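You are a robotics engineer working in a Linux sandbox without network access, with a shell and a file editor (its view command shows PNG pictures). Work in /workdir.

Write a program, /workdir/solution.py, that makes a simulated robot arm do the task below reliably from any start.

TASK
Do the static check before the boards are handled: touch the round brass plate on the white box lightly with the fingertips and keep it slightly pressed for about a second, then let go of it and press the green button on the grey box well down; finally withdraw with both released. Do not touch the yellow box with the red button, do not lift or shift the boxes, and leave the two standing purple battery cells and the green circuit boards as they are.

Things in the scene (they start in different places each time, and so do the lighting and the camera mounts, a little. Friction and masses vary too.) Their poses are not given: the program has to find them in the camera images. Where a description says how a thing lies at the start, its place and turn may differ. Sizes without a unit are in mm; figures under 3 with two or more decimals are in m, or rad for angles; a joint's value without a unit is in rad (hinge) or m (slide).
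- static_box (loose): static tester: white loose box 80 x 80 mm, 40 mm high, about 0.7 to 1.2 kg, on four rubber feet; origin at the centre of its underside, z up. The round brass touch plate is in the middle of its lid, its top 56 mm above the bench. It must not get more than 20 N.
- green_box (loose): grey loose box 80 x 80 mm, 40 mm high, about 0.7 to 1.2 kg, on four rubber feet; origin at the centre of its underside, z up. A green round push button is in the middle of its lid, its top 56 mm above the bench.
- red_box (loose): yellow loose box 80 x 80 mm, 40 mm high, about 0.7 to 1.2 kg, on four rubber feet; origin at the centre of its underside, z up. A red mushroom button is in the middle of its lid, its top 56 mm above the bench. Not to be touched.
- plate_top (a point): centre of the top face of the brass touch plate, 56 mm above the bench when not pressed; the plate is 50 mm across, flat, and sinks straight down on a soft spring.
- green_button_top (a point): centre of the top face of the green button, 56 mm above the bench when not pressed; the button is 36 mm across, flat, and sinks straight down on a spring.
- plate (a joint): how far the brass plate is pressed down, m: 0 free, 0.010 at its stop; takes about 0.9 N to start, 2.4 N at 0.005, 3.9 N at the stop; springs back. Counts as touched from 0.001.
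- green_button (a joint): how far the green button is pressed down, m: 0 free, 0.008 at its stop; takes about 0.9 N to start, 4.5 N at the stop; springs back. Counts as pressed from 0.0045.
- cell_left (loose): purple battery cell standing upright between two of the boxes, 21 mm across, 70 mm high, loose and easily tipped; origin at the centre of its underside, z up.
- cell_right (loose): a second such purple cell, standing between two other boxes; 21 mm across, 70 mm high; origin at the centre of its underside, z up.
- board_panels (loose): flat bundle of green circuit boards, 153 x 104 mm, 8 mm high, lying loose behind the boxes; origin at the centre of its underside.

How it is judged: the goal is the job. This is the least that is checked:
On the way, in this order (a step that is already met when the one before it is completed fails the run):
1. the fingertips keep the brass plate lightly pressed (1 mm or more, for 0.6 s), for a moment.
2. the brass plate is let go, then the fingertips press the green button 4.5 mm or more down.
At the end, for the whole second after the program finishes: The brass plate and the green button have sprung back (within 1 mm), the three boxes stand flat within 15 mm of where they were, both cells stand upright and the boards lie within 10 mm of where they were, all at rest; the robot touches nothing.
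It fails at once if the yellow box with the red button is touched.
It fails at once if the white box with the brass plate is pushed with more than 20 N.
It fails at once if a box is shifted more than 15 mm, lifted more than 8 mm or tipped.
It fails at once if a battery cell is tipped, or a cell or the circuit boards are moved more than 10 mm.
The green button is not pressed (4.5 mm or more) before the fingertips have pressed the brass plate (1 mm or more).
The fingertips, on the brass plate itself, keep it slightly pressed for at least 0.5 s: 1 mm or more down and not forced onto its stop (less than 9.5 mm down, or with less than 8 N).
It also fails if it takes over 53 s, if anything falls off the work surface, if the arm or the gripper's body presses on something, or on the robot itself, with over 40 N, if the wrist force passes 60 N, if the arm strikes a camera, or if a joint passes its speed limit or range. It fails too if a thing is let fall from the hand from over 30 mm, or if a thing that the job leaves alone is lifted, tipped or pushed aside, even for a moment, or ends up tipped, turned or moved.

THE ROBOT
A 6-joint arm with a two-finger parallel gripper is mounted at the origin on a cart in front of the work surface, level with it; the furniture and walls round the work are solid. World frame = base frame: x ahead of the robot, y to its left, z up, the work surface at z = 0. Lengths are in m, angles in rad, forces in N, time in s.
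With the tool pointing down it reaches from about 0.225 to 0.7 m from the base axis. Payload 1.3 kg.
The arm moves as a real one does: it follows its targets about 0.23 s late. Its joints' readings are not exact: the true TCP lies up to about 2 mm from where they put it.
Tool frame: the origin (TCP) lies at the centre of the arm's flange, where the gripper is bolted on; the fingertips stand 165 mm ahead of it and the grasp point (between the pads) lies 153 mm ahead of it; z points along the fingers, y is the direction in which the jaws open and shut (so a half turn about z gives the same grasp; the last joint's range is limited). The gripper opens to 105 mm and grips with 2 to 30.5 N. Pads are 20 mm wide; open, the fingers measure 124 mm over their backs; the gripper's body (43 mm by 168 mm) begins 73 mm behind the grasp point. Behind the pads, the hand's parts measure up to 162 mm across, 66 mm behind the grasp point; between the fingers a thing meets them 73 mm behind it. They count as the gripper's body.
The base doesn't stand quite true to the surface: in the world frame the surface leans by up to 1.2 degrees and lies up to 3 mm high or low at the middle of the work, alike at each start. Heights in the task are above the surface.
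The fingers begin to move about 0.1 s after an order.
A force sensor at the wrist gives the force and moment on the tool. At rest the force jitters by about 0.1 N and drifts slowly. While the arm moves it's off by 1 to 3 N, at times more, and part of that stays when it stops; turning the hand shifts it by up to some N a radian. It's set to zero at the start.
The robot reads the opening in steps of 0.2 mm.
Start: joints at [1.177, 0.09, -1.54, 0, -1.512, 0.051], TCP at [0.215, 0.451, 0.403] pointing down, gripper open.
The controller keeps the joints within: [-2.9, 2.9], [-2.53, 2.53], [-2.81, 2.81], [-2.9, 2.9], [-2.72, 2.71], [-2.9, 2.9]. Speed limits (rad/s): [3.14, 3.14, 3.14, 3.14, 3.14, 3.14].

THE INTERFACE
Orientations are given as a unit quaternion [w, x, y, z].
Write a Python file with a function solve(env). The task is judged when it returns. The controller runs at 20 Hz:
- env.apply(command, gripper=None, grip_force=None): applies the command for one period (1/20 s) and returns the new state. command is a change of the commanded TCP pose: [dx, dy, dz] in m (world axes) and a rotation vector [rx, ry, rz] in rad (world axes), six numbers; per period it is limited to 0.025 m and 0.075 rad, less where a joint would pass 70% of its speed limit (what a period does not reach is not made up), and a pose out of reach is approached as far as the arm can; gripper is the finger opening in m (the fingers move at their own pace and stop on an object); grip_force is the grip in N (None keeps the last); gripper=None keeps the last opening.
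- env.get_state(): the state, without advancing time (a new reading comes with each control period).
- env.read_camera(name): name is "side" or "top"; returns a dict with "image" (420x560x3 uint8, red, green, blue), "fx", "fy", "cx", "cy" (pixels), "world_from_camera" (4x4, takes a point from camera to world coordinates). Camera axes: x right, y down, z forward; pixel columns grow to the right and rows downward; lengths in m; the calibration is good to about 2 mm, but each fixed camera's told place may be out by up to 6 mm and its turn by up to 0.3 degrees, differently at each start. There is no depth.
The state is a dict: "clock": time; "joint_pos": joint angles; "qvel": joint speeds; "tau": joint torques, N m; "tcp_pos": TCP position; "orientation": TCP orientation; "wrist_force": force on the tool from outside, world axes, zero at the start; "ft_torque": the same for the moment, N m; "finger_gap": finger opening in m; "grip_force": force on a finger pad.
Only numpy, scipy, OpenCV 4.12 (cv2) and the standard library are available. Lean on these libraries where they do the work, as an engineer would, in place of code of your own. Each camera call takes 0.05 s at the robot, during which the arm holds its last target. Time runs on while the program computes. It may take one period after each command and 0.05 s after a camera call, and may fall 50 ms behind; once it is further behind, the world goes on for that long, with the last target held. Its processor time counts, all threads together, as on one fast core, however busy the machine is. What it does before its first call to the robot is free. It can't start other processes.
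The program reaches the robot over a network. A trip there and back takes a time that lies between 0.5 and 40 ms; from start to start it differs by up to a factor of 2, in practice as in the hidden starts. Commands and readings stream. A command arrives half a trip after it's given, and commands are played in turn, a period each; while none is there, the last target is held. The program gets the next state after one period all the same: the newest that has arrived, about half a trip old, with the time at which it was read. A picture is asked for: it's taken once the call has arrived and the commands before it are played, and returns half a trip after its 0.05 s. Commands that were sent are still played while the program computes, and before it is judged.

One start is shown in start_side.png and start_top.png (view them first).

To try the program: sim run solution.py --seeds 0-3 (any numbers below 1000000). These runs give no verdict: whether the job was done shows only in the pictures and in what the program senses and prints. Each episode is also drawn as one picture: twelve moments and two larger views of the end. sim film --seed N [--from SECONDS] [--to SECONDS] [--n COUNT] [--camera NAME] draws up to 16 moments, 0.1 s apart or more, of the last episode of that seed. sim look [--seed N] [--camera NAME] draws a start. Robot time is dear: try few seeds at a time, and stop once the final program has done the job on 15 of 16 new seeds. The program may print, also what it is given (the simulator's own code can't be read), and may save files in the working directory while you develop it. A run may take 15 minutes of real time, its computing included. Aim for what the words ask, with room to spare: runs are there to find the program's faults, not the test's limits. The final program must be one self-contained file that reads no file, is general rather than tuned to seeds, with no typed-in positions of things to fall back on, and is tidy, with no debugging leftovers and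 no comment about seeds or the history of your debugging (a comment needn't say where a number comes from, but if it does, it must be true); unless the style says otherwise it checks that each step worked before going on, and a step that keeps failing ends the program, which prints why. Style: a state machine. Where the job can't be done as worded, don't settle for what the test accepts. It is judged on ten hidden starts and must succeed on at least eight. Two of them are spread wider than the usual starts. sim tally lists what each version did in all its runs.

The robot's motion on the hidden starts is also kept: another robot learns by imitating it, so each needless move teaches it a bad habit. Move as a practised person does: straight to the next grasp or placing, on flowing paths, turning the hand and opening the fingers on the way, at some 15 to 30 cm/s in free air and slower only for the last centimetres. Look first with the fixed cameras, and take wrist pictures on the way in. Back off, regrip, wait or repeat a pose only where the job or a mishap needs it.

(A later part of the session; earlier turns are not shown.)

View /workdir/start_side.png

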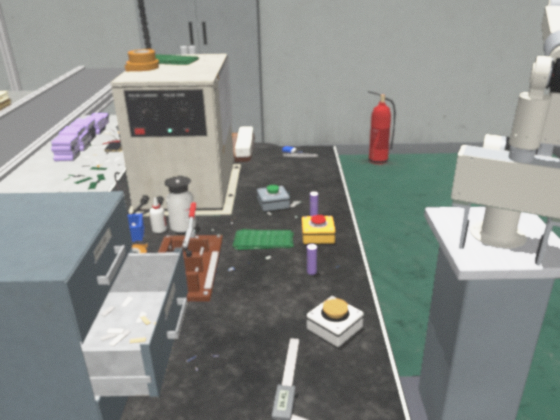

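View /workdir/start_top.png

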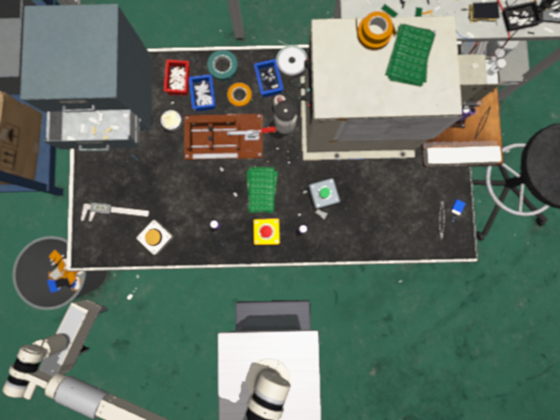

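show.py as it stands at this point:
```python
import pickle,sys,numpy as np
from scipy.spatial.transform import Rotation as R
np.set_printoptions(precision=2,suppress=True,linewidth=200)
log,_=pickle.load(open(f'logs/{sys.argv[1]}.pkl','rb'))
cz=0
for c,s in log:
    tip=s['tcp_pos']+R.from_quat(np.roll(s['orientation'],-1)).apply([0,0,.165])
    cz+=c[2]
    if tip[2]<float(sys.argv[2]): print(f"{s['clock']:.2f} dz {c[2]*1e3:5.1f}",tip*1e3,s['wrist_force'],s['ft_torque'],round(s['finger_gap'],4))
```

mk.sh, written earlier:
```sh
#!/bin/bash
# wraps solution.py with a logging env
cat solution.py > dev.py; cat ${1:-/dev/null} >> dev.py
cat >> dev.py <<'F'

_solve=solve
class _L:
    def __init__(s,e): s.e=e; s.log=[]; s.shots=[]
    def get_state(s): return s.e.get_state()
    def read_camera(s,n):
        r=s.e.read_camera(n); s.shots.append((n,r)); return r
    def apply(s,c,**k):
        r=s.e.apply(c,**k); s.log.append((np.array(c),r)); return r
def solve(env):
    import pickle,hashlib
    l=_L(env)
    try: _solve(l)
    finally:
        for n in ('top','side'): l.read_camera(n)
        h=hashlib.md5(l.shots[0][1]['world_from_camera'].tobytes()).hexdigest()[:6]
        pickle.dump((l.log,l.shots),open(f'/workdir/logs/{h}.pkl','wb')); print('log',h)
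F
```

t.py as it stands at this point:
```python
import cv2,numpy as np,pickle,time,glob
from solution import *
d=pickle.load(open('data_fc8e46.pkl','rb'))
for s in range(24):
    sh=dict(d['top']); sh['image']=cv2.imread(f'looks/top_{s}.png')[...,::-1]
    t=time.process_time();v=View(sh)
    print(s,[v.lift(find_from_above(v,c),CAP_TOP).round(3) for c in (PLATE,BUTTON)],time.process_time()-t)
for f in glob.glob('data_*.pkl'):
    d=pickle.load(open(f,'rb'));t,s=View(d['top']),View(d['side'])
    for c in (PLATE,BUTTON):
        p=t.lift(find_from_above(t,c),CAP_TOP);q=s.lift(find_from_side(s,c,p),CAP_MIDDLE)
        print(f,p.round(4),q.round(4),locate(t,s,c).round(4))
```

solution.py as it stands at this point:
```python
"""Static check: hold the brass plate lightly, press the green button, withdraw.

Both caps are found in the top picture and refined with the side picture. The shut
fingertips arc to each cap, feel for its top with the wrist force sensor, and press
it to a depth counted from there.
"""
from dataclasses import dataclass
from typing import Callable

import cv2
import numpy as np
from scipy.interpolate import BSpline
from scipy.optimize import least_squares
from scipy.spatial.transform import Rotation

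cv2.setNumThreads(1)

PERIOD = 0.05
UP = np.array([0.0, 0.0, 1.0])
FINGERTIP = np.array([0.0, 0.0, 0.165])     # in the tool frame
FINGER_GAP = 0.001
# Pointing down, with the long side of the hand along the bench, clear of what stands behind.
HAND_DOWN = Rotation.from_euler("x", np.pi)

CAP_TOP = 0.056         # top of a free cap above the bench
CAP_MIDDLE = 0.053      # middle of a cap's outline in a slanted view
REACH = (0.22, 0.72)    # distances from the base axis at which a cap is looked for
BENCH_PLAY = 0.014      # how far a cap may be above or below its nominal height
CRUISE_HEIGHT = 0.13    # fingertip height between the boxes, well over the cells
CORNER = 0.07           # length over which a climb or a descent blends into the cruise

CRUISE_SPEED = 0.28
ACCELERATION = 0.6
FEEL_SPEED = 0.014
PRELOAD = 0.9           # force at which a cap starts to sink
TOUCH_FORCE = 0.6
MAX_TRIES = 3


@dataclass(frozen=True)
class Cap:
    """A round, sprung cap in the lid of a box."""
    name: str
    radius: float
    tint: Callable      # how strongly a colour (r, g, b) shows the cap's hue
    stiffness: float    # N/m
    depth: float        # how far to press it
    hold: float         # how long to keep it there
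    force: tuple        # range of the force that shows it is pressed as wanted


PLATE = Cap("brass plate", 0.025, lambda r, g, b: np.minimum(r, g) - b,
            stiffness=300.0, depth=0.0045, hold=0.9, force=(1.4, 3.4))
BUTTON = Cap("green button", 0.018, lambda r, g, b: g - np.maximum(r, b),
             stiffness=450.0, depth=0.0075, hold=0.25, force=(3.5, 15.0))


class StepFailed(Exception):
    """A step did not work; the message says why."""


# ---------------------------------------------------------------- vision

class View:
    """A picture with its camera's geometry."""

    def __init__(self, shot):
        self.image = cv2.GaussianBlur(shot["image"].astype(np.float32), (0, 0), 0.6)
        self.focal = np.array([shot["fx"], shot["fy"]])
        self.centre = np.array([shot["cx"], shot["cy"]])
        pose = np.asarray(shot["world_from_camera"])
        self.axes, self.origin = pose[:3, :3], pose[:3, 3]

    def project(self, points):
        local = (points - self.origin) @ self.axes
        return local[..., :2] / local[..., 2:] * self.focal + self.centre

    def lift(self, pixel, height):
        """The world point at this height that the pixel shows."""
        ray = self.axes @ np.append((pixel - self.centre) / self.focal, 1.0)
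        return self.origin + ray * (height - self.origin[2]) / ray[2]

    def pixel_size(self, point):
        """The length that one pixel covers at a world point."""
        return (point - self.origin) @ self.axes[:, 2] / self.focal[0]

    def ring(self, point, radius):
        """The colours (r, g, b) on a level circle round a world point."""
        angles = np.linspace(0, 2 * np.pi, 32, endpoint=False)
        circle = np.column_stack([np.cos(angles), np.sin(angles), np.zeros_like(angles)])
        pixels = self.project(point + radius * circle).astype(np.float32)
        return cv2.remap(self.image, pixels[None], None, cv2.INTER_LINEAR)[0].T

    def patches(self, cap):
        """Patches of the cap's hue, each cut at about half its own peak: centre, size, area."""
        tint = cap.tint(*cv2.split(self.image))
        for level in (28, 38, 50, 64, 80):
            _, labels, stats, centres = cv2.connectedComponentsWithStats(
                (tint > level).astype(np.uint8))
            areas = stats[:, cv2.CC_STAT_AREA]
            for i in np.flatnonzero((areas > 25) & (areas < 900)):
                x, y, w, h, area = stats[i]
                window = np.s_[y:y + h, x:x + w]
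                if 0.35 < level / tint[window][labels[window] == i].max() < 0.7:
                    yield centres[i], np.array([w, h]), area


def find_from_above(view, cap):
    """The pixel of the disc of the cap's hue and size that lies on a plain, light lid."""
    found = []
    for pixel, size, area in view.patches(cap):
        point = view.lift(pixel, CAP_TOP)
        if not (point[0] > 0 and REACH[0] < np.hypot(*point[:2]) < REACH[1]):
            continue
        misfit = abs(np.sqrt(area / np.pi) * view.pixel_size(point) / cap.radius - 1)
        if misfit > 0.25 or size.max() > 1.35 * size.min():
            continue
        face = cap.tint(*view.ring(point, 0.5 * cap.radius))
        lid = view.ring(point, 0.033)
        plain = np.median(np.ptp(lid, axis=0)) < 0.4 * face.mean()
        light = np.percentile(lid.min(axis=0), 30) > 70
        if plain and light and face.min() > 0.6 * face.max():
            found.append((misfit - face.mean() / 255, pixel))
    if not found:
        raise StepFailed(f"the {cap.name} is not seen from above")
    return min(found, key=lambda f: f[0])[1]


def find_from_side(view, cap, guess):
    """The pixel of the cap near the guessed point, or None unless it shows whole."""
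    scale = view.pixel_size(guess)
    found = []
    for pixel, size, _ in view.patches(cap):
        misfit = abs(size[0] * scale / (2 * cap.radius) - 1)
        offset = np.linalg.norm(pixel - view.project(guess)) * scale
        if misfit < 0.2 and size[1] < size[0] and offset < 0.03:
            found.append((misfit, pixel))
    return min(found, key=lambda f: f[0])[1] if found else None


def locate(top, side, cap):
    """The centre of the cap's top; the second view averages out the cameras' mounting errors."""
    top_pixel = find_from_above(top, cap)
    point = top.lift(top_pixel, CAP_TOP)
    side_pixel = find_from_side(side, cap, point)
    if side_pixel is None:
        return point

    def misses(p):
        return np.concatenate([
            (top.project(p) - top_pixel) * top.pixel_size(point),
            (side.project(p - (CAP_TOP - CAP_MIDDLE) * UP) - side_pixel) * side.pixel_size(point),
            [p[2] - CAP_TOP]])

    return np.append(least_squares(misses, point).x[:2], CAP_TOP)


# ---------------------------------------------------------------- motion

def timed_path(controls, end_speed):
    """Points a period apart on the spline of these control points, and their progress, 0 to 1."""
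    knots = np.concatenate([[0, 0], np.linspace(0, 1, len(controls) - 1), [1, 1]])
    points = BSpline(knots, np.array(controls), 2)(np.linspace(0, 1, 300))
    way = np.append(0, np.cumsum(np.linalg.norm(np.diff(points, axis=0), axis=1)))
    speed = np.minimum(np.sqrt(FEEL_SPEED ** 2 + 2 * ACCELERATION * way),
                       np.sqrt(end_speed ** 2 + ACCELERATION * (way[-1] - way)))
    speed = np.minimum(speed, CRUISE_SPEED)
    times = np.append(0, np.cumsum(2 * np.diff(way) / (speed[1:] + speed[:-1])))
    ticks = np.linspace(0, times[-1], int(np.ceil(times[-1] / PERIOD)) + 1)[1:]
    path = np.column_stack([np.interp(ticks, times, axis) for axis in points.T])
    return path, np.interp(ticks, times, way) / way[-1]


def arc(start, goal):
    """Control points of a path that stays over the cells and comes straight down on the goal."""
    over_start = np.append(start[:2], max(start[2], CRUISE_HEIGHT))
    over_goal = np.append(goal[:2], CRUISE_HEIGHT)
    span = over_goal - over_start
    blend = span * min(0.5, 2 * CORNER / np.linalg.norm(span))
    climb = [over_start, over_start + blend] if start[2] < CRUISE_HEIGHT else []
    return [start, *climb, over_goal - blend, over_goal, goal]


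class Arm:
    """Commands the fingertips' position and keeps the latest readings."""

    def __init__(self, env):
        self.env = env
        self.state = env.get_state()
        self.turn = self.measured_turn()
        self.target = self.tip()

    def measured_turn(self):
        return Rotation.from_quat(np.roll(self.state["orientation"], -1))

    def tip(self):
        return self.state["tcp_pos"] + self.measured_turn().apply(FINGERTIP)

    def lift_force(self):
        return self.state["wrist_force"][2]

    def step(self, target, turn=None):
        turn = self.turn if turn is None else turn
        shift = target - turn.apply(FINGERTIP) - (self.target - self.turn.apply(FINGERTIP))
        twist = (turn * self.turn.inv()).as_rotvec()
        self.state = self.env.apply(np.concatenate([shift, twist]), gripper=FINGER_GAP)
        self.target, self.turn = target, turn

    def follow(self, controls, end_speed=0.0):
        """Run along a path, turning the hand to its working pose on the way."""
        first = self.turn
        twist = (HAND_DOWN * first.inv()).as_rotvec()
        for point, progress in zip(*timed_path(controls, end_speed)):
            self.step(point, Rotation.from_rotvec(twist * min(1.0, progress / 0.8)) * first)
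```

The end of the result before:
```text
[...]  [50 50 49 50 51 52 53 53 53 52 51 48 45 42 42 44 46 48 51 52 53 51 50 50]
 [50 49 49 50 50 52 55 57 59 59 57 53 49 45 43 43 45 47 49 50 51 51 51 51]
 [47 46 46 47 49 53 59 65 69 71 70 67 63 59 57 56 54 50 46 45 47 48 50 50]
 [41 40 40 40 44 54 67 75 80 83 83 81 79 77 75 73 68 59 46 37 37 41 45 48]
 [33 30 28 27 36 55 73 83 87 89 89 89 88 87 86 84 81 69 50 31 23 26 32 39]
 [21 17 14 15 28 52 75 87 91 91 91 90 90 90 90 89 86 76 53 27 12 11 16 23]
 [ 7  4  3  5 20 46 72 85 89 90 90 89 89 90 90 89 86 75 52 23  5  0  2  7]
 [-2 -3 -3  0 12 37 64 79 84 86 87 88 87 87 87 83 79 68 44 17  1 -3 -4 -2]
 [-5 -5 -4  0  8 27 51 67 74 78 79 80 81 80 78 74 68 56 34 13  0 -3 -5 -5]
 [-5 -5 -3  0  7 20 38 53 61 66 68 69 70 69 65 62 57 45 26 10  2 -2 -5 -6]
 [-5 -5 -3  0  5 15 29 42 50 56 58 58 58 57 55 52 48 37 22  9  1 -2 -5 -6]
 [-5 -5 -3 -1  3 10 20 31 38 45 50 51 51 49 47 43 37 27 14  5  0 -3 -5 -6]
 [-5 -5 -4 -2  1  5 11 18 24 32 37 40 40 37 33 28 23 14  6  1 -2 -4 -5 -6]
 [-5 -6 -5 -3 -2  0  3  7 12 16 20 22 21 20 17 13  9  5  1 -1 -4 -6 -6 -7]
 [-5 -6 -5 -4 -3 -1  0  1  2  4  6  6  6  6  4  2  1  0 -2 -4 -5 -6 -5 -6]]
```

```bash
cd /workdir; python3 - <<'E'
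s=open('solution.py').read()
a=s.index('CAP_TOP = '); b=s.index('class StepFailed')
s=s[:a]+'''CAP_TOP = 0.056         # top of a free cap above the bench
CAP_MIDDLE = 0.053      # middle of a cap's outline in a slanted view
REACH = (0.22, 0.75)    # distances from the base axis at which a cap is looked for
BENCH_PLAY = 0.012      # how far a cap may be above or below its nominal height
CRUISE_HEIGHT = 0.13    # fingertip height between the boxes, well over the cells
CORNER = 0.07           # length over which a climb or a descent blends into the cruise

CRUISE_SPEED = 0.28
ACCELERATION = 0.4
FEEL_SPEED = 0.014
SETTLE_TIME = 0.3       # for the arm to catch up with its target

PRELOAD = 0.9           # force at which a cap starts to sink
TOUCH_FORCE = 0.85      # rise in force that shows a touch while the arm creeps
RESTING_FORCE = 0.6     # the same while it stands still
BUMP_FORCE = 15.0
MAX_TRIES = 3


@dataclass(frozen=True)
class Cap:
    """A round, sprung cap in the lid of a box."""
    name: str
    radius: float
    tint: Callable      # how strongly a colour (r, g, b) shows the cap's hue
    stiffness: float    # N/m
    depth: float        # how far below its top the fingertips are sent; the arm gives a little
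    least_travel: float  # sinking that shows the fingertips are on the cap
    force: tuple        # range of the force that shows it is pressed as wanted
    hold: float         # wait after the press is checked; pressing and leaving add about 0.8 s


PLATE = Cap("brass plate", 0.025, lambda r, g, b: np.minimum(r, g) - b, stiffness=300.0,
            depth=0.005, least_travel=0.002, force=(1.4, 3.3), hold=0.35)
BUTTON = Cap("green button", 0.018, lambda r, g, b: g - np.maximum(r, b), stiffness=450.0,
             depth=0.0085, least_travel=0.0055, force=(3.6, 12.0), hold=0.0)


'''+s[b:]
s=s.replace('.max() < 0.7:','.max() < 0.75:')
s=s.replace('''np.sqrt(end_speed ** 2 + ACCELERATION''','''np.sqrt(end_speed ** 2 + 1.6 * ACCELERATION''')
s=s.replace('''    speed = np.minimum(np.sqrt(FEEL_SPEED ** 2 + 2 * ACCELERATION * way),
                       np.sqrt(end_speed ** 2 + 1.6 * ACCELERATION * (way[-1] - way)))
    speed = np.minimum(speed, CRUISE_SPEED)
''','''    speed = np.minimum(np.sqrt(2 * ACCELERATION * way),
                       np.sqrt(end_speed ** 2 + 2 * ACCELERATION * (way[-1] - way)))
    speed = np.minimum(speed, CRUISE_SPEED)
''')
a=s.index('    def follow(')
s=s[:a]+'''    def follow(self, controls, end_speed=0.0, force_limit=np.inf):
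        """Run along a path, turning the hand to its working pose on the way."""
        first = self.turn
        twist = (HAND_DOWN * first.inv()).as_rotvec()
        for point, progress in zip(*timed_path(controls, end_speed)):
            self.step(point, Rotation.from_rotvec(twist * min(1.0, progress / 0.8)) * first)
            if np.linalg.norm(self.state["wrist_force"]) > force_limit:
                raise StepFailed("the hand met something on its way")

    def creep(self, height):
        """Move slowly up or down towards a height for one period."""
        stride = FEEL_SPEED * PERIOD
        self.step(self.target + np.clip(height - self.target[2], -stride, stride) * UP)

    def wait(self, seconds):
        """Hold the target; returns the upward force in each period."""
        forces = []
        for _ in range(round(seconds / PERIOD)):
            self.step(self.target)
            forces.append(self.lift_force())
        return forces


# ---------------------------------------------------------------- state machine

class StaticCheck:
    """Each state is a method that returns the next state, or None at the end."""

    def __init__(self, env):
        self.env = env
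        self.arm = Arm(env)
        self.home = self.arm.target
        self.todo = [PLATE, BUTTON]
        self.places = {}
        self.failures = 0
        self.zero = 0.0             # force reading with the fingertips free
        self.touch_height = CAP_TOP  # fingertip height at which the cap was met

    @property
    def cap(self):
        return self.todo[0]

    def run(self):
        state = self.look
        while state is not None:
            try:
                state = state()
            except StepFailed as failure:
                self.failures += 1
                print(f"{state.__name__} failed: {failure}")
                state = self.back_off if self.failures < MAX_TRIES else self.give_up

    def look(self):
        top, side = (View(self.env.read_camera(name)) for name in ("top", "side"))
        self.places = {cap: locate(top, side, cap) for cap in self.todo}
        return self.approach

    def approach(self):
        """Arc to just over the cap; the climb lets go of the one before."""
        goal = self.places[self.cap] + BENCH_PLAY * UP
        self.arm.follow(arc(self.arm.target, goal), FEEL_SPEED, BUMP_FORCE)
        return self.feel

    def feel(self):
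        """Creep down until the force rises over its level in free air."""
        arm, cap = self.arm, self.cap
        lowest = CAP_TOP - BENCH_PLAY
        forces, heights = [], []
        while arm.tip()[2] > lowest:
            arm.creep(0.0)
            forces.append(arm.lift_force())
            heights.append(arm.tip()[2])
            if arm.target[2] < lowest - 0.007 or forces[-1] > BUMP_FORCE:
                raise StepFailed(f"the way down to the {cap.name} is blocked")
            if len(forces) < 10:
                continue
            self.zero = np.median(forces[-24:-4])
            if np.mean(forces[-3:]) - self.zero > TOUCH_FORCE:
                if np.linalg.norm((arm.tip() - self.places[cap])[:2]) > 0.006:
                    raise StepFailed(f"the fingertips did not arrive over the {cap.name}")
                self.touch_height = heights[-4]
                return self.press
        raise StepFailed(f"the {cap.name} was not felt")

    def press(self):
        """Sink the cap to its depth, and check force and travel at rest."""
        arm, cap = self.arm, self.cap
        low, high = cap.force
        goal = self.touch_height - cap.depth
        for _ in range(MAX_TRIES):
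            while abs(arm.target[2] - goal) > 1e-6:
                arm.creep(goal)
            force = np.mean(arm.wait(SETTLE_TIME + 0.1)[-3:]) - self.zero
            travel = self.touch_height - arm.tip()[2]
            if force < RESTING_FORCE:
                return self.feel
            if force >= low and travel < cap.least_travel:
                raise StepFailed(f"the {cap.name} does not sink")
            if low <= force <= high:
                print(f"{cap.name}: {travel * 1000:.1f} mm down with {force:.1f} N")
                return self.hold
            wanted = PRELOAD + cap.stiffness * cap.depth
            goal -= np.clip((wanted - force) / cap.stiffness, -0.003, 0.005)
        raise StepFailed(f"the force on the {cap.name} stays at {force:.1f} N")

    def hold(self):
        if any(force - self.zero < PRELOAD for force in self.arm.wait(self.cap.hold)):
            raise StepFailed(f"the {self.cap.name} did not stay pressed")
        self.todo.pop(0)
        return self.approach if self.todo else self.withdraw

    def withdraw(self):
        self.rise()
        if self.arm.tip()[2] < self.touch_height + 0.04:
            print("Stopped: the hand did not come clear of the button.")
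        else:
            print("Static check done.")

    def back_off(self):
        """Clear the cameras' view for a new look."""
        arm = self.arm
        if np.linalg.norm(arm.target - self.home) > 0.01:
            arm.follow([arm.target, np.append(arm.target[:2], self.home[2]), self.home])
            arm.wait(2 * SETTLE_TIME)
            arm.target = self.home = arm.tip()
        return self.look

    def give_up(self):
        self.rise()
        print(f"Stopped after {self.failures} failures; the {self.cap.name} is not done.")

    def rise(self):
        """Go straight up until the fingertips are over everything on the bench."""
        start = self.arm.target
        if start[2] < CRUISE_HEIGHT - 0.001:
            self.arm.follow(np.linspace(start, np.append(start[:2], CRUISE_HEIGHT), 3))
        self.arm.wait(SETTLE_TIME)


def solve(env):
    StaticCheck(env).run()
'''
open('solution.py','w').write(s)
E
./mk.sh; sim run dev.py --seeds 2-5
```

```text
seed 2: ran (13.92 s)
  peaks (forces smoothed over 0.04 s; joint_speed as a share of its limit): {'wrist_N': 4.37, 'joint_speed': 0.25}
  printed:
    brass plate: 4.1 mm down with 2.0 N
    green button: 6.8 mm down with 3.7 N
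    Static check done.
    log bd8401
seed 3: ran (12.3 s)
  peaks (forces smoothed over 0.04 s; joint_speed as a share of its limit): {'wrist_N': 10.85, 'joint_speed': 0.19}
  printed:
    brass plate: 4.0 mm down with 1.8 N
    green button: 8.2 mm down with 8.7 N
    Static check done.
    log 6e1fdb
seed 4: ran (12.15 s)
  peaks (forces smoothed over 0.04 s; joint_speed as a share of its limit): {'wrist_N': 4.23, 'joint_speed': 0.22}
  printed:
    brass plate: 4.4 mm down with 2.1 N
    green button: 6.5 mm down with 3.6 N
    Static check done.
    log fedd97
seed 5: ran (13.27 s)
  peaks (forces smoothed over 0.04 s; joint_speed as a share of its limit): {'wrist_N': 9.41, 'joint_speed': 0.22}
  printed:
    brass plate: 4.4 mm down with 2.2 N
    green button: 8.4 mm down with 7.1 N
    Static check done.
    log 9b39af
seed 2 drawn, picture: /workdir/pics/film_8_2.png
seed 3 drawn, picture: /workdir/pics/film_8_3.png
seed 4 drawn, picture: /workdir/pics/film_8_4.png
seed 5 drawn, picture: /workdir/pics/film_8_5.png
4 run
```

```bash
cd /workdir; for h in 6e1fdb fedd97; do python3 show.py $h .060 | cut -c1-62; echo; done
```

View /workdir/pics/film_8_3.png

```text
3.79 dz  -0.7 [524.45  44.37  59.47] [ 0.16  0.1  -0.09] [-0. 
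3.84 dz  -0.7 [524.44  44.36  58.76] [ 0.02 -0.22 -0.05] [-0. 
3.89 dz  -0.7 [524.41  44.35  58.03] [-0.14 -0.06 -0.12] [-0.0
3.94 dz  -0.7 [524.41  44.34  57.34] [-0.1   0.12  0.13] [-0. 
3.99 dz  -0.7 [524.41  44.36  56.62] [ 0.15 -0.29  0.01] [-0.0
4.04 dz  -0.7 [524.42  44.34  55.92] [ 0.25 -0.36  0.  ] [-0.0
4.09 dz  -0.7 [524.42  44.34  55.28] [-0.36 -0.17  0.95] [-0.0
4.14 dz  -0.7 [524.43  44.34  54.69] [-0.38 -0.54  0.63] [-0.0
4.19 dz  -0.7 [524.44  44.34  54.05] [-0.48 -0.07  0.82] [-0.0
4.24 dz   0.7 [524.43  44.32  53.37] [-0.52 -0.34  1.15] [-0.0
4.29 dz   0.7 [524.45  44.33  52.72] [-0.44 -0.4   1.6 ] [-0.0
4.34 dz   0.4 [524.42  44.31  52.15] [-0.93 -0.74  1.3 ] [-0.0
4.39 dz   0.0 [524.43  44.32  51.91] [-1.02 -0.59  1.69] [-0.0
4.44 dz   0.0 [524.43  44.3   51.88] [-1.16 -0.56  1.73] [-0.0
4.49 dz   0.0 [524.44  44.31  51.9 ] [-1.12 -0.51  1.8 ] [-0.0
4.54 dz   0.0 [524.44  44.3   51.9 ] [-1.2  -0.44  1.71] [-0.0
4.59 dz   0.0 [524.43  44.32  51.88] [-1.07 -0.58  1.77] [-0.0
4.64 dz   0.0 [524.42  44.31  51.86] [-1.21 -0.54  1.7 ] [-0.0
4.69 dz   0.0 [524.44  44.32  51.89] [-1.09 -0.48  1.75] [-0.0
4.74 dz   0.0 [524.43  44.32  51.88] [-1.11 -0.56  1.74] [-0.0
4.79 dz   0.0 [524.43  44.31  51.89] [-1.15 -0.48  1.71] [-0.0
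4.84 dz   0.0 [524.43  44.32  51.88] [-1.14 -0.51  1.68] [-0.0
4.89 dz   0.0 [524.43  44.3   51.88] [-1.02 -0.49  1.66] [-0.0
4.94 dz   0.0 [524.44  44.31  51.9 ] [-1.1  -0.53  1.65] [-0.0
4.99 dz   0.0 [524.42  44.3   51.88] [-1.24 -0.53  1.71] [-0.0
5.04 dz   0.0 [524.42  44.32  51.88] [-1.13 -0.52  1.71] [-0.0
5.09 dz   0.0 [524.43  44.32  51.88] [-1.12 -0.57  1.74] [-0.0
5.14 dz   1.0 [524.43  44.31  51.87] [-1.16 -0.56  1.75] [-0.0
5.19 dz   1.0 [524.43  44.33  51.88] [-1.09 -0.54  1.74] [-0.0
5.24 dz   2.5 [524.41  44.32  51.92] [-0.49 -0.55  1.8 ] [-0.0
5.29 dz   3.5 [524.38  44.32  51.98] [ 0.53 -0.29  1.5 ] [-0. 
5.34 dz   4.5 [524.24  44.28  52.06] [ 1.68 -0.04  1.84] [ 0.0
5.39 dz   5.5 [523.29  44.17  52.05] [1.78 0.02 1.55] [ 0.03 -
5.44 dz   6.4 [522.27  44.    52.93] [ 1.3  -0.04  1.2 ] [ 0.0
5.49 dz   7.3 [521.67  43.76  55.34] [ 0.87 -0.1  -0.37] [ 0.0
5.54 dz   8.1 [521.3   43.35  58.93] [ 0.66 -0.13 -1.91] [ 0.0
8.14 dz  -0.7 [ 590.73 -261.28   59.52] [-0.18 -0.42  0.09] [ 
8.19 dz  -0.7 [ 590.7  -261.29   58.8 ] [-0.15 -0.62 -0.23] [ 
8.24 dz  -0.7 [ 590.68 -261.27   58.06] [-0.25 -0.31  0.22] [-
8.29 dz  -0.7 [ 590.69 -261.3    57.52] [-0.64  0.04  1.05] [ 
8.34 dz  -0.7 [ 590.69 -261.31   56.98] [-0.73 -0.34  1.15] [0
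8.39 dz  -0.7 [ 590.72 -261.32   56.37] [-1.15 -0.43  1.71] [ 
8.44 dz  -0.7 [ 590.72 -261.33   55.72] [-0.91  0.04  1.71] [ 
8.49 dz  -0.7 [ 590.7  -261.34   55.03] [-1.2   0.01  1.76] [ 
8.54 dz  -0.2 [ 590.72 -261.34   54.39] [-1.33  0.17  1.99] [ 
8.59 dz   0.0 [ 590.73 -261.35   53.7 ] [-1.43  0.37  2.49] [0
8.64 dz   0.0 [ 590.72 -261.37   53.08] [-1.86  0.62  2.67] [ 
8.69 dz   0.0 [ 590.72 -261.37   52.56] [-1.74  0.61  2.96] [ 
8.74 dz   0.0 [ 590.72 -261.36   52.17] [-1.94  0.63  2.97] [ 
8.79 dz   0.0 [ 590.72 -261.37   51.88] [-2.06  0.6   3.21] [ 
8.84 dz   0.0 [ 590.72 -261.37   51.68] [-2.28  0.64  3.23] [ 
8.89 dz   0.0 [ 590.74 -261.37   51.55] [-2.04  0.53  3.27] [ 
8.94 dz   0.0 [ 590.73 -261.38   51.41] [-2.06  0.53  3.39] [ 
8.99 dz  -0.7 [ 590.74 -261.37   51.32] [-1.98  0.53  3.46] [ 
9.04 dz  -0.7 [ 590.72 -261.38   51.23] [-2.13  0.72  3.53] [ 
9.09 dz  -0.7 [ 590.73 -261.37   51.11] [-2.15  0.65  3.63] [ 
9.14 dz  -0.7 [ 590.72 -261.39   50.86] [-2.15  0.43  3.68] [ 
9.19 dz  -0.3 [ 590.73 -261.37   50.46] [-2.34  0.45  4.06] [ 
9.24 dz   0.0 [ 590.72 -261.41   50.01] [-2.68  0.58  4.83] [ 
9.29 dz   0.0 [ 590.76 -261.41   49.97] [-3.78  0.91  6.83] [ 
9.34 dz   0.0 [ 590.77 -261.42   49.95] [-4.48  1.19  7.07] [ 
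9.39 dz   0.0 [ 590.77 -261.43   49.93] [-4.88  1.34  7.57] [ 
9.44 dz   0.0 [ 590.78 -261.41   49.91] [-5.13  1.51  8.26] [ 
9.49 dz   0.0 [ 590.78 -261.41   49.88] [-5.36  1.59  8.51] [ 
9.54 dz   0.0 [ 590.8  -261.44   49.92] [-5.52  1.68  8.7 ] [ 
9.59 dz   0.0 [ 590.8  -261.42   49.89] [-5.67  1.67  8.98] [ 
9.64 dz   0.5 [ 590.81 -261.42   49.9 ] [-5.73  1.83  8.96] [ 
9.69 dz   1.4 [ 590.79 -261.44   49.92] [-5.69  1.8   8.98] [ 
9.74 dz   2.3 [ 590.8  -261.42   49.89] [-5.71  1.76  8.96] [ 
9.79 dz   3.2 [ 590.78 -261.44   49.9 ] [-5.69  1.8   9.04] [ 
9.84 dz   4.2 [ 590.81 -261.43   49.91] [-5.68  1.77  9.03] [ 
9.89 dz   5.1 [ 590.73 -261.41   49.93] [-3.25  0.71  7.74] [ 
9.94 dz   6.0 [ 590.66 -261.35   50.02] [ 0.26 -0.86  5.68] [-
9.99 dz   6.9 [ 590.59 -261.34   50.56] [ 3.08 -1.88  2.62] [-
10.04 dz   7.9 [ 590.07 -261.12   52.77] [ 2.88 -0.59  1.85] [
10.09 dz   8.6 [ 589.03 -260.66   56.35] [ 1.58 -0.38  0.32] [

3.61 dz  -0.7 [464.04  81.54  59.56] [0.4  1.21 0.22] [ 0.01 -
3.66 dz  -0.7 [464.04  81.55  58.86] [ 0.19  0.84 -0.32] [ 0.0
3.71 dz  -0.7 [464.04  81.54  58.13] [0.25 0.79 0.36] [ 0.02 -
3.76 dz  -0.7 [464.06  81.55  57.47] [0.14 0.78 0.24] [ 0.04 -
3.81 dz  -0.7 [464.04  81.54  56.75] [0.09 0.45 0.21] [ 0.03 -
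3.86 dz  -0.7 [464.04  81.52  56.04] [0.02 0.59 0.37] [ 0.01 -
3.91 dz  -0.7 [464.02  81.52  55.32] [-0.18  0.49 -0.26] [ 0.0
3.96 dz  -0.7 [464.04  81.54  54.72] [-0.43  0.29  0.57] [-0.0
4.01 dz  -0.7 [464.06  81.53  54.13] [-0.49  0.22  0.78] [-0.0
4.06 dz  -0.7 [464.05  81.52  53.43] [-0.77  0.51  0.97] [-0.0
4.11 dz  -0.7 [464.05  81.51  52.75] [-0.79  0.32  1.21] [-0.0
4.16 dz  -0.7 [464.05  81.51  52.06] [-1.05 -0.23  1.7 ] [-0.0
4.21 dz   0.7 [464.05  81.5   51.36] [-0.8   0.06  1.82] [-0.0
4.26 dz   0.7 [464.07  81.5   50.69] [-0.9   0.01  1.67] [-0.0
4.31 dz   0.7 [464.04  81.49  50.08] [-1.05 -0.16  1.86] [-0.0
4.36 dz   0.0 [464.03  81.49  49.79] [-0.91  0.03  2.23] [-0.0
4.41 dz   0.0 [464.06  81.49  49.77] [-1.06 -0.12  2.51] [-0.0
4.46 dz   0.0 [464.06  81.49  49.77] [-1.03 -0.07  2.33] [-0.0
4.51 dz   0.0 [464.06  81.51  49.78] [-0.94 -0.03  2.37] [-0.0
4.56 dz   0.0 [464.06  81.49  49.78] [-1.03 -0.01  2.34] [-0.0
4.61 dz   0.0 [464.05  81.49  49.78] [-0.98 -0.1   2.42] [-0.0
4.66 dz   0.0 [464.06  81.48  49.77] [-0.88 -0.06  2.37] [-0.0
4.71 dz   0.0 [464.05  81.48  49.77] [-0.97 -0.03  2.42] [-0.0
4.76 dz   0.0 [464.05  81.49  49.76] [-0.92 -0.02  2.45] [-0.0
4.81 dz   0.0 [464.04  81.48  49.78] [-0.67 -0.07  2.44] [-0.0
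4.86 dz   0.0 [464.04  81.48  49.81] [-0.39  0.09  2.56] [-0.0
4.91 dz   0.0 [464.02  81.49  49.81] [-0.16  0.08  2.29] [-0.0
4.96 dz   0.0 [464.02  81.48  49.81] [-0.05  0.27  2.42] [-0.0
5.01 dz   0.0 [464.03  81.49  49.84] [0.12 0.38 2.36] [-0.03  
5.06 dz   0.0 [464.02  81.48  49.84] [0.37 0.28 2.3 ] [-0.03 -
5.11 dz   0.0 [464.01  81.47  49.85] [0.43 0.38 2.32] [-0.03 -
5.16 dz   1.0 [464.    81.46  49.87] [0.7  0.39 2.32] [-0.01 -
5.21 dz   1.0 [464.    81.48  49.88] [0.91 0.44 2.29] [-0.02 -
5.26 dz   2.4 [463.97  81.48  49.89] [1.38 0.4  2.3 ] [ 0.02 -
5.31 dz   3.5 [463.96  81.46  49.97] [2.29 0.76 2.32] [ 0.05 -
5.36 dz   4.5 [463.53  81.37  49.96] [1.88 1.25 2.09] [ 0.1  -
5.41 dz   5.5 [462.76  81.21  50.38] [1.95 1.08 1.47] [ 0.08 -
5.46 dz   6.4 [462.17  81.04  51.87] [1.23 0.79 0.87] [ 0.11 -
5.51 dz   7.3 [461.72  80.81  54.41] [0.87 1.4  0.23] [ 0.09 -
5.56 dz   8.1 [461.2   80.4   57.74] [ 0.37  0.8  -0.67] [ 0.0
8.81 dz  -0.7 [ 523.67 -408.58   59.71] [0.19 0.48 0.19] [ 0.0
8.86 dz  -0.7 [ 523.68 -408.59   59.06] [-0.26  0.5   0.88] [0
8.91 dz  -0.7 [ 523.67 -408.6    58.52] [-0.19  1.09  1.21] [ 
8.96 dz  -0.7 [ 523.67 -408.6    57.91] [-0.12  1.    1.55] [0
9.01 dz  -0.7 [ 523.65 -408.63   57.28] [-0.65  0.82  1.59] [ 
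9.06 dz  -0.7 [ 523.67 -408.61   56.63] [-0.91  1.15  2.3 ] [ 
9.11 dz   0.0 [ 523.67 -408.63   55.95] [-0.93  0.94  2.72] [ 
9.16 dz   0.0 [ 523.68 -408.64   55.31] [-1.12  1.37  2.91] [ 
9.21 dz   0.0 [ 523.67 -408.64   54.68] [-1.15  1.57  3.24] [ 
9.26 dz   0.0 [ 523.66 -408.65   54.18] [-1.07  1.35  3.26] [ 
9.31 dz   0.0 [ 523.66 -408.66   53.81] [-1.37  1.6   3.37] [ 
9.36 dz   0.0 [ 523.69 -408.65   53.56] [-1.29  1.5   3.61] [ 
9.41 dz   0.0 [ 523.69 -408.66   53.38] [-1.45  1.76  3.55] [ 
9.46 dz   0.0 [ 523.67 -408.65   53.21] [-1.55  1.5   3.75] [ 
9.51 dz   0.5 [ 523.69 -408.66   53.12] [-1.5   1.45  3.73] [0
9.56 dz   1.5 [ 523.68 -408.66   53.02] [-1.48  1.43  3.82] [ 
9.61 dz   2.4 [ 523.69 -408.64   52.97] [-1.41  1.37  3.64] [ 
9.66 dz   3.4 [ 523.69 -408.66   52.98] [-1.35  1.39  3.78] [ 
9.71 dz   4.4 [ 523.68 -408.66   52.98] [-1.4   1.39  3.81] [ 
9.76 dz   5.4 [ 523.61 -408.62   53.13] [ 0.53 -0.16  3.81] [-
9.81 dz   6.3 [ 523.47 -408.52   53.44] [ 3.16 -1.92  3.29] [-
9.86 dz   7.3 [ 522.79 -407.98   54.58] [ 1.68 -1.33  2.93] [-
9.91 dz   8.3 [ 522.02 -407.43   57.07] [ 0.5  -0.66  1.63] [-
```

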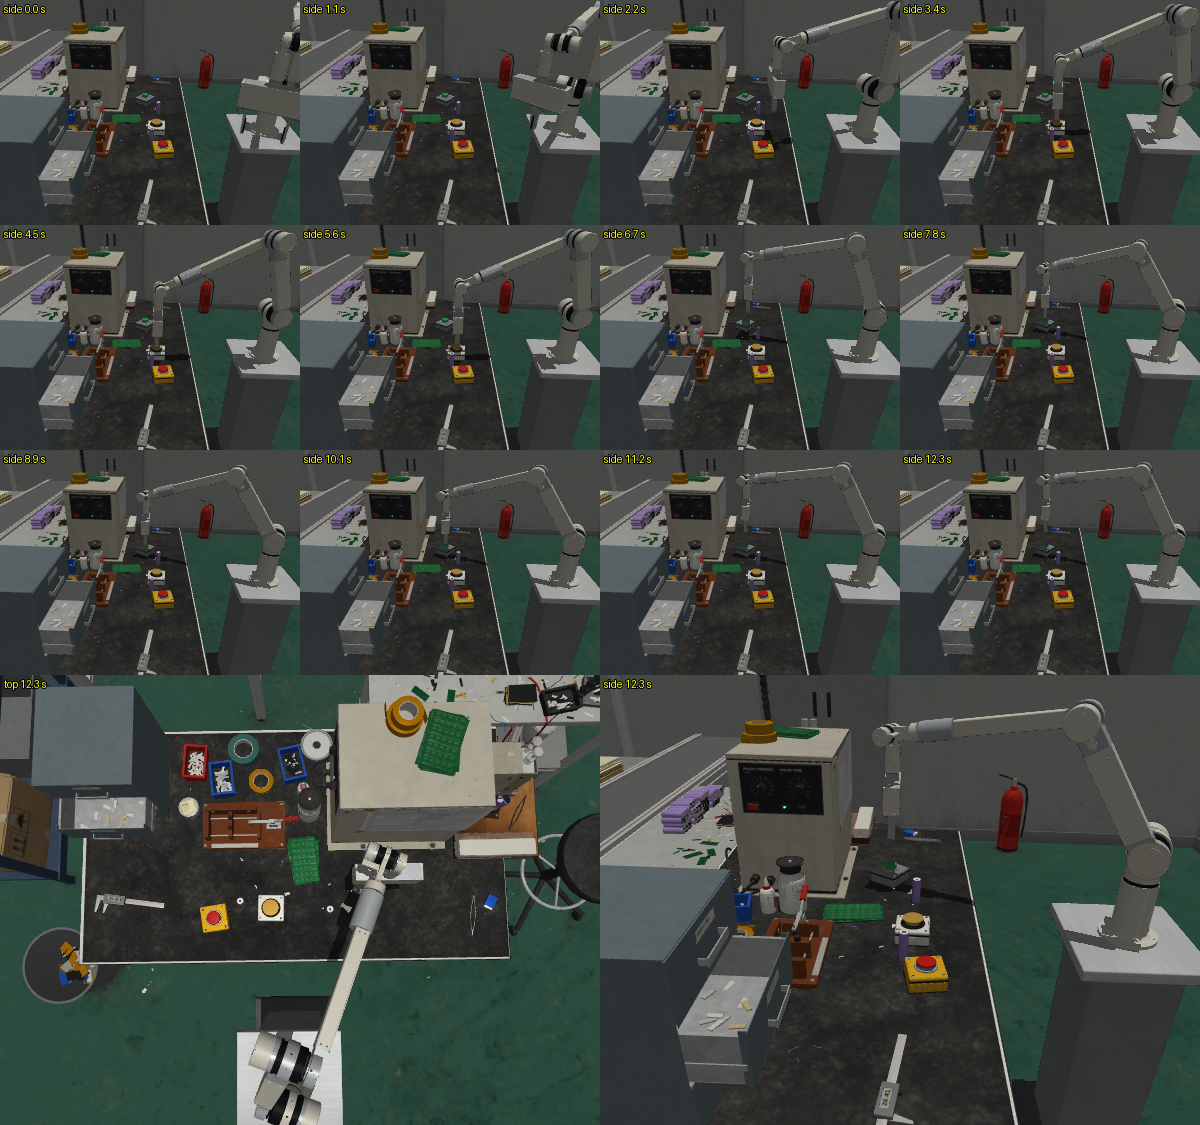

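```bash
cd /workdir; python3 - <<'E'
s=open('solution.py').read()
def rep(a,b):
    global s
    assert a in s,a
    s=s.replace(a,b)
rep('FEEL_SPEED = 0.014','FEEL_SPEED = 0.012')
rep('depth=0.0085, least_travel=0.0055, force=(3.6, 12.0)','depth=0.0095, least_travel=0.0055, force=(3.5, 12.0)')
rep('''        self.zero = 0.0             # force reading with the fingertips free
        self.touch_height = CAP_TOP  # fingertip height at which the cap was met
''','''        self.forces = []                # upward force readings on the way down to the cap
        self.zero = 0.0                 # their level with the fingertips free
        self.touch_height = CAP_TOP     # fingertip height at which the cap was met
''')
rep('''BUMP_FORCE)
        return self.feel''','''BUMP_FORCE)
        self.forces = []
        return self.feel''')
rep('''        arm, cap = self.arm, self.cap
        lowest = CAP_TOP - BENCH_PLAY
        forces, heights = [], []
''','''        arm, cap, forces = self.arm, self.cap, self.forces
        lowest = CAP_TOP - BENCH_PLAY
''')
rep('            heights.append(arm.tip()[2])\n','')
rep('self.touch_height = heights[-4]','self.touch_height = arm.tip()[2] + TOUCH_DELAY * FEEL_SPEED')
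rep('''RESTING_FORCE = 0.6 ''','''RESTING_FORCE = 0.6 ''')
rep('''
PRELOAD = 0.9 ''','''TOUCH_DELAY = 0.15      # from a touch until it shows in the averaged force

PRELOAD = 0.9 ''')
rep('goal = self.touch_height - cap.depth','goal = min(self.touch_height - cap.depth, arm.target[2])')
rep('''            force = np.mean(arm.wait(SETTLE_TIME + 0.1)[-3:]) - self.zero
''','''            readings = arm.wait(SETTLE_TIME + 0.1)
            force = np.mean(readings[-3:]) - self.zero
''')
rep('''RESTING_FORCE:
                return''','''RESTING_FORCE:
                self.forces += readings
                return''')
rep('-0.003, 0.005)','-0.003, 0.003)')
rep('''    least_travel: float  # sinking that shows the fingertips are on the cap''','''    travel: float       # least sinking that shows the fingertips are on the cap''')
s=s.replace('least_travel','travel')
open('solution.py','w').write(s)
E
cat > exp.py <<'E'
_loc=locate; _n=[0]
def locate(t,s,c):
    p=_loc(t,s,c)
    if c is BUTTON and _n[0]==0:
        _n[0]=1; p=p+[-0.036,0,0]
    return p
_feel=StaticCheck.feel; _k=[0]
def feel(self):
    if _k[0]==0:
        _k[0]=1
        for i in range(10): self.arm.creep(0); self.forces.append(self.arm.lift_force())
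        self.zero=np.median(self.forces); self.touch_height=self.arm.tip()[2]+.002; print('false touch'); return self.press
    print('feel',self.arm.tip()[2]); return _feel(self)
StaticCheck.feel=feel
E
./mk.sh exp.py; sim run dev.py --seeds 12
for s in $(seq 100 179); do p=$(sim look --seed $s --camera top | sed 's/picture: //'); mv $p looks/top_$s.png; done
cat > t.py <<'E'
import cv2,numpy as np,pickle,glob
from solution import *
d=pickle.load(open('data_fc8e46.pkl','rb'));P=[];tiles=[]
for f in sorted(glob.glob('looks/top_*.png')):
    im=cv2.imread(f)[...,::-1]
    for gain in (1,.6,1.25):
        sh=dict(d['top']); sh['image']=np.clip(im*float(gain),0,255).astype(np.uint8); v=View(sh)
        try: px=[find_from_above(v,c) for c in (PLATE,BUTTON)]
        except StepFailed as e: print(f,gain,e); continue
        if gain==1:
            ref=px; P+=[v.lift(p,CAP_TOP) for p in px]
            tiles.append(np.hstack([cv2.getRectSubPix(np.ascontiguousarray(im[...,::-1]),(40,40),tuple(p)) for p in px]))
        elif np.abs(np.array(px)-ref).max()>1: print(f,gain,'moved',px,ref)
P=np.array(P);print(P.min(0),P.max(0),np.hypot(P[:,0],P[:,1]).max())
cv2.imwrite('m.png',cv2.resize(np.vstack([np.hstack(tiles[i:i+8]) for i in range(0,104,8)]),None,fx=2,fy=2))
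E
python3 t.py
```

View /workdir/m.png

```text
seed 12: ran (21.3 s)
  peaks (forces smoothed over 0.04 s; joint_speed as a share of its limit): {'wrist_N': 8.64, 'joint_speed': 0.22}
  printed:
    false touch
    feel 0.06352173485639093
    brass plate: 4.6 mm down with 1.8 N
    feel 0.08894429404900822
    feel failed: the green button was not felt
    feel 0.08614377331956485
    green button: 8.3 mm down with 7.3 N
    Static check done.
    log 0c54d1
seed 12 drawn, picture: /workdir/pics/film_9_12.png
1 run
looks/top_151.png 0.6 the green button is not seen from above
[ 0.42197625 -0.38963378  0.056     ] [0.64917971 0.40375532 0.056     ] 0.7011239065893317
```

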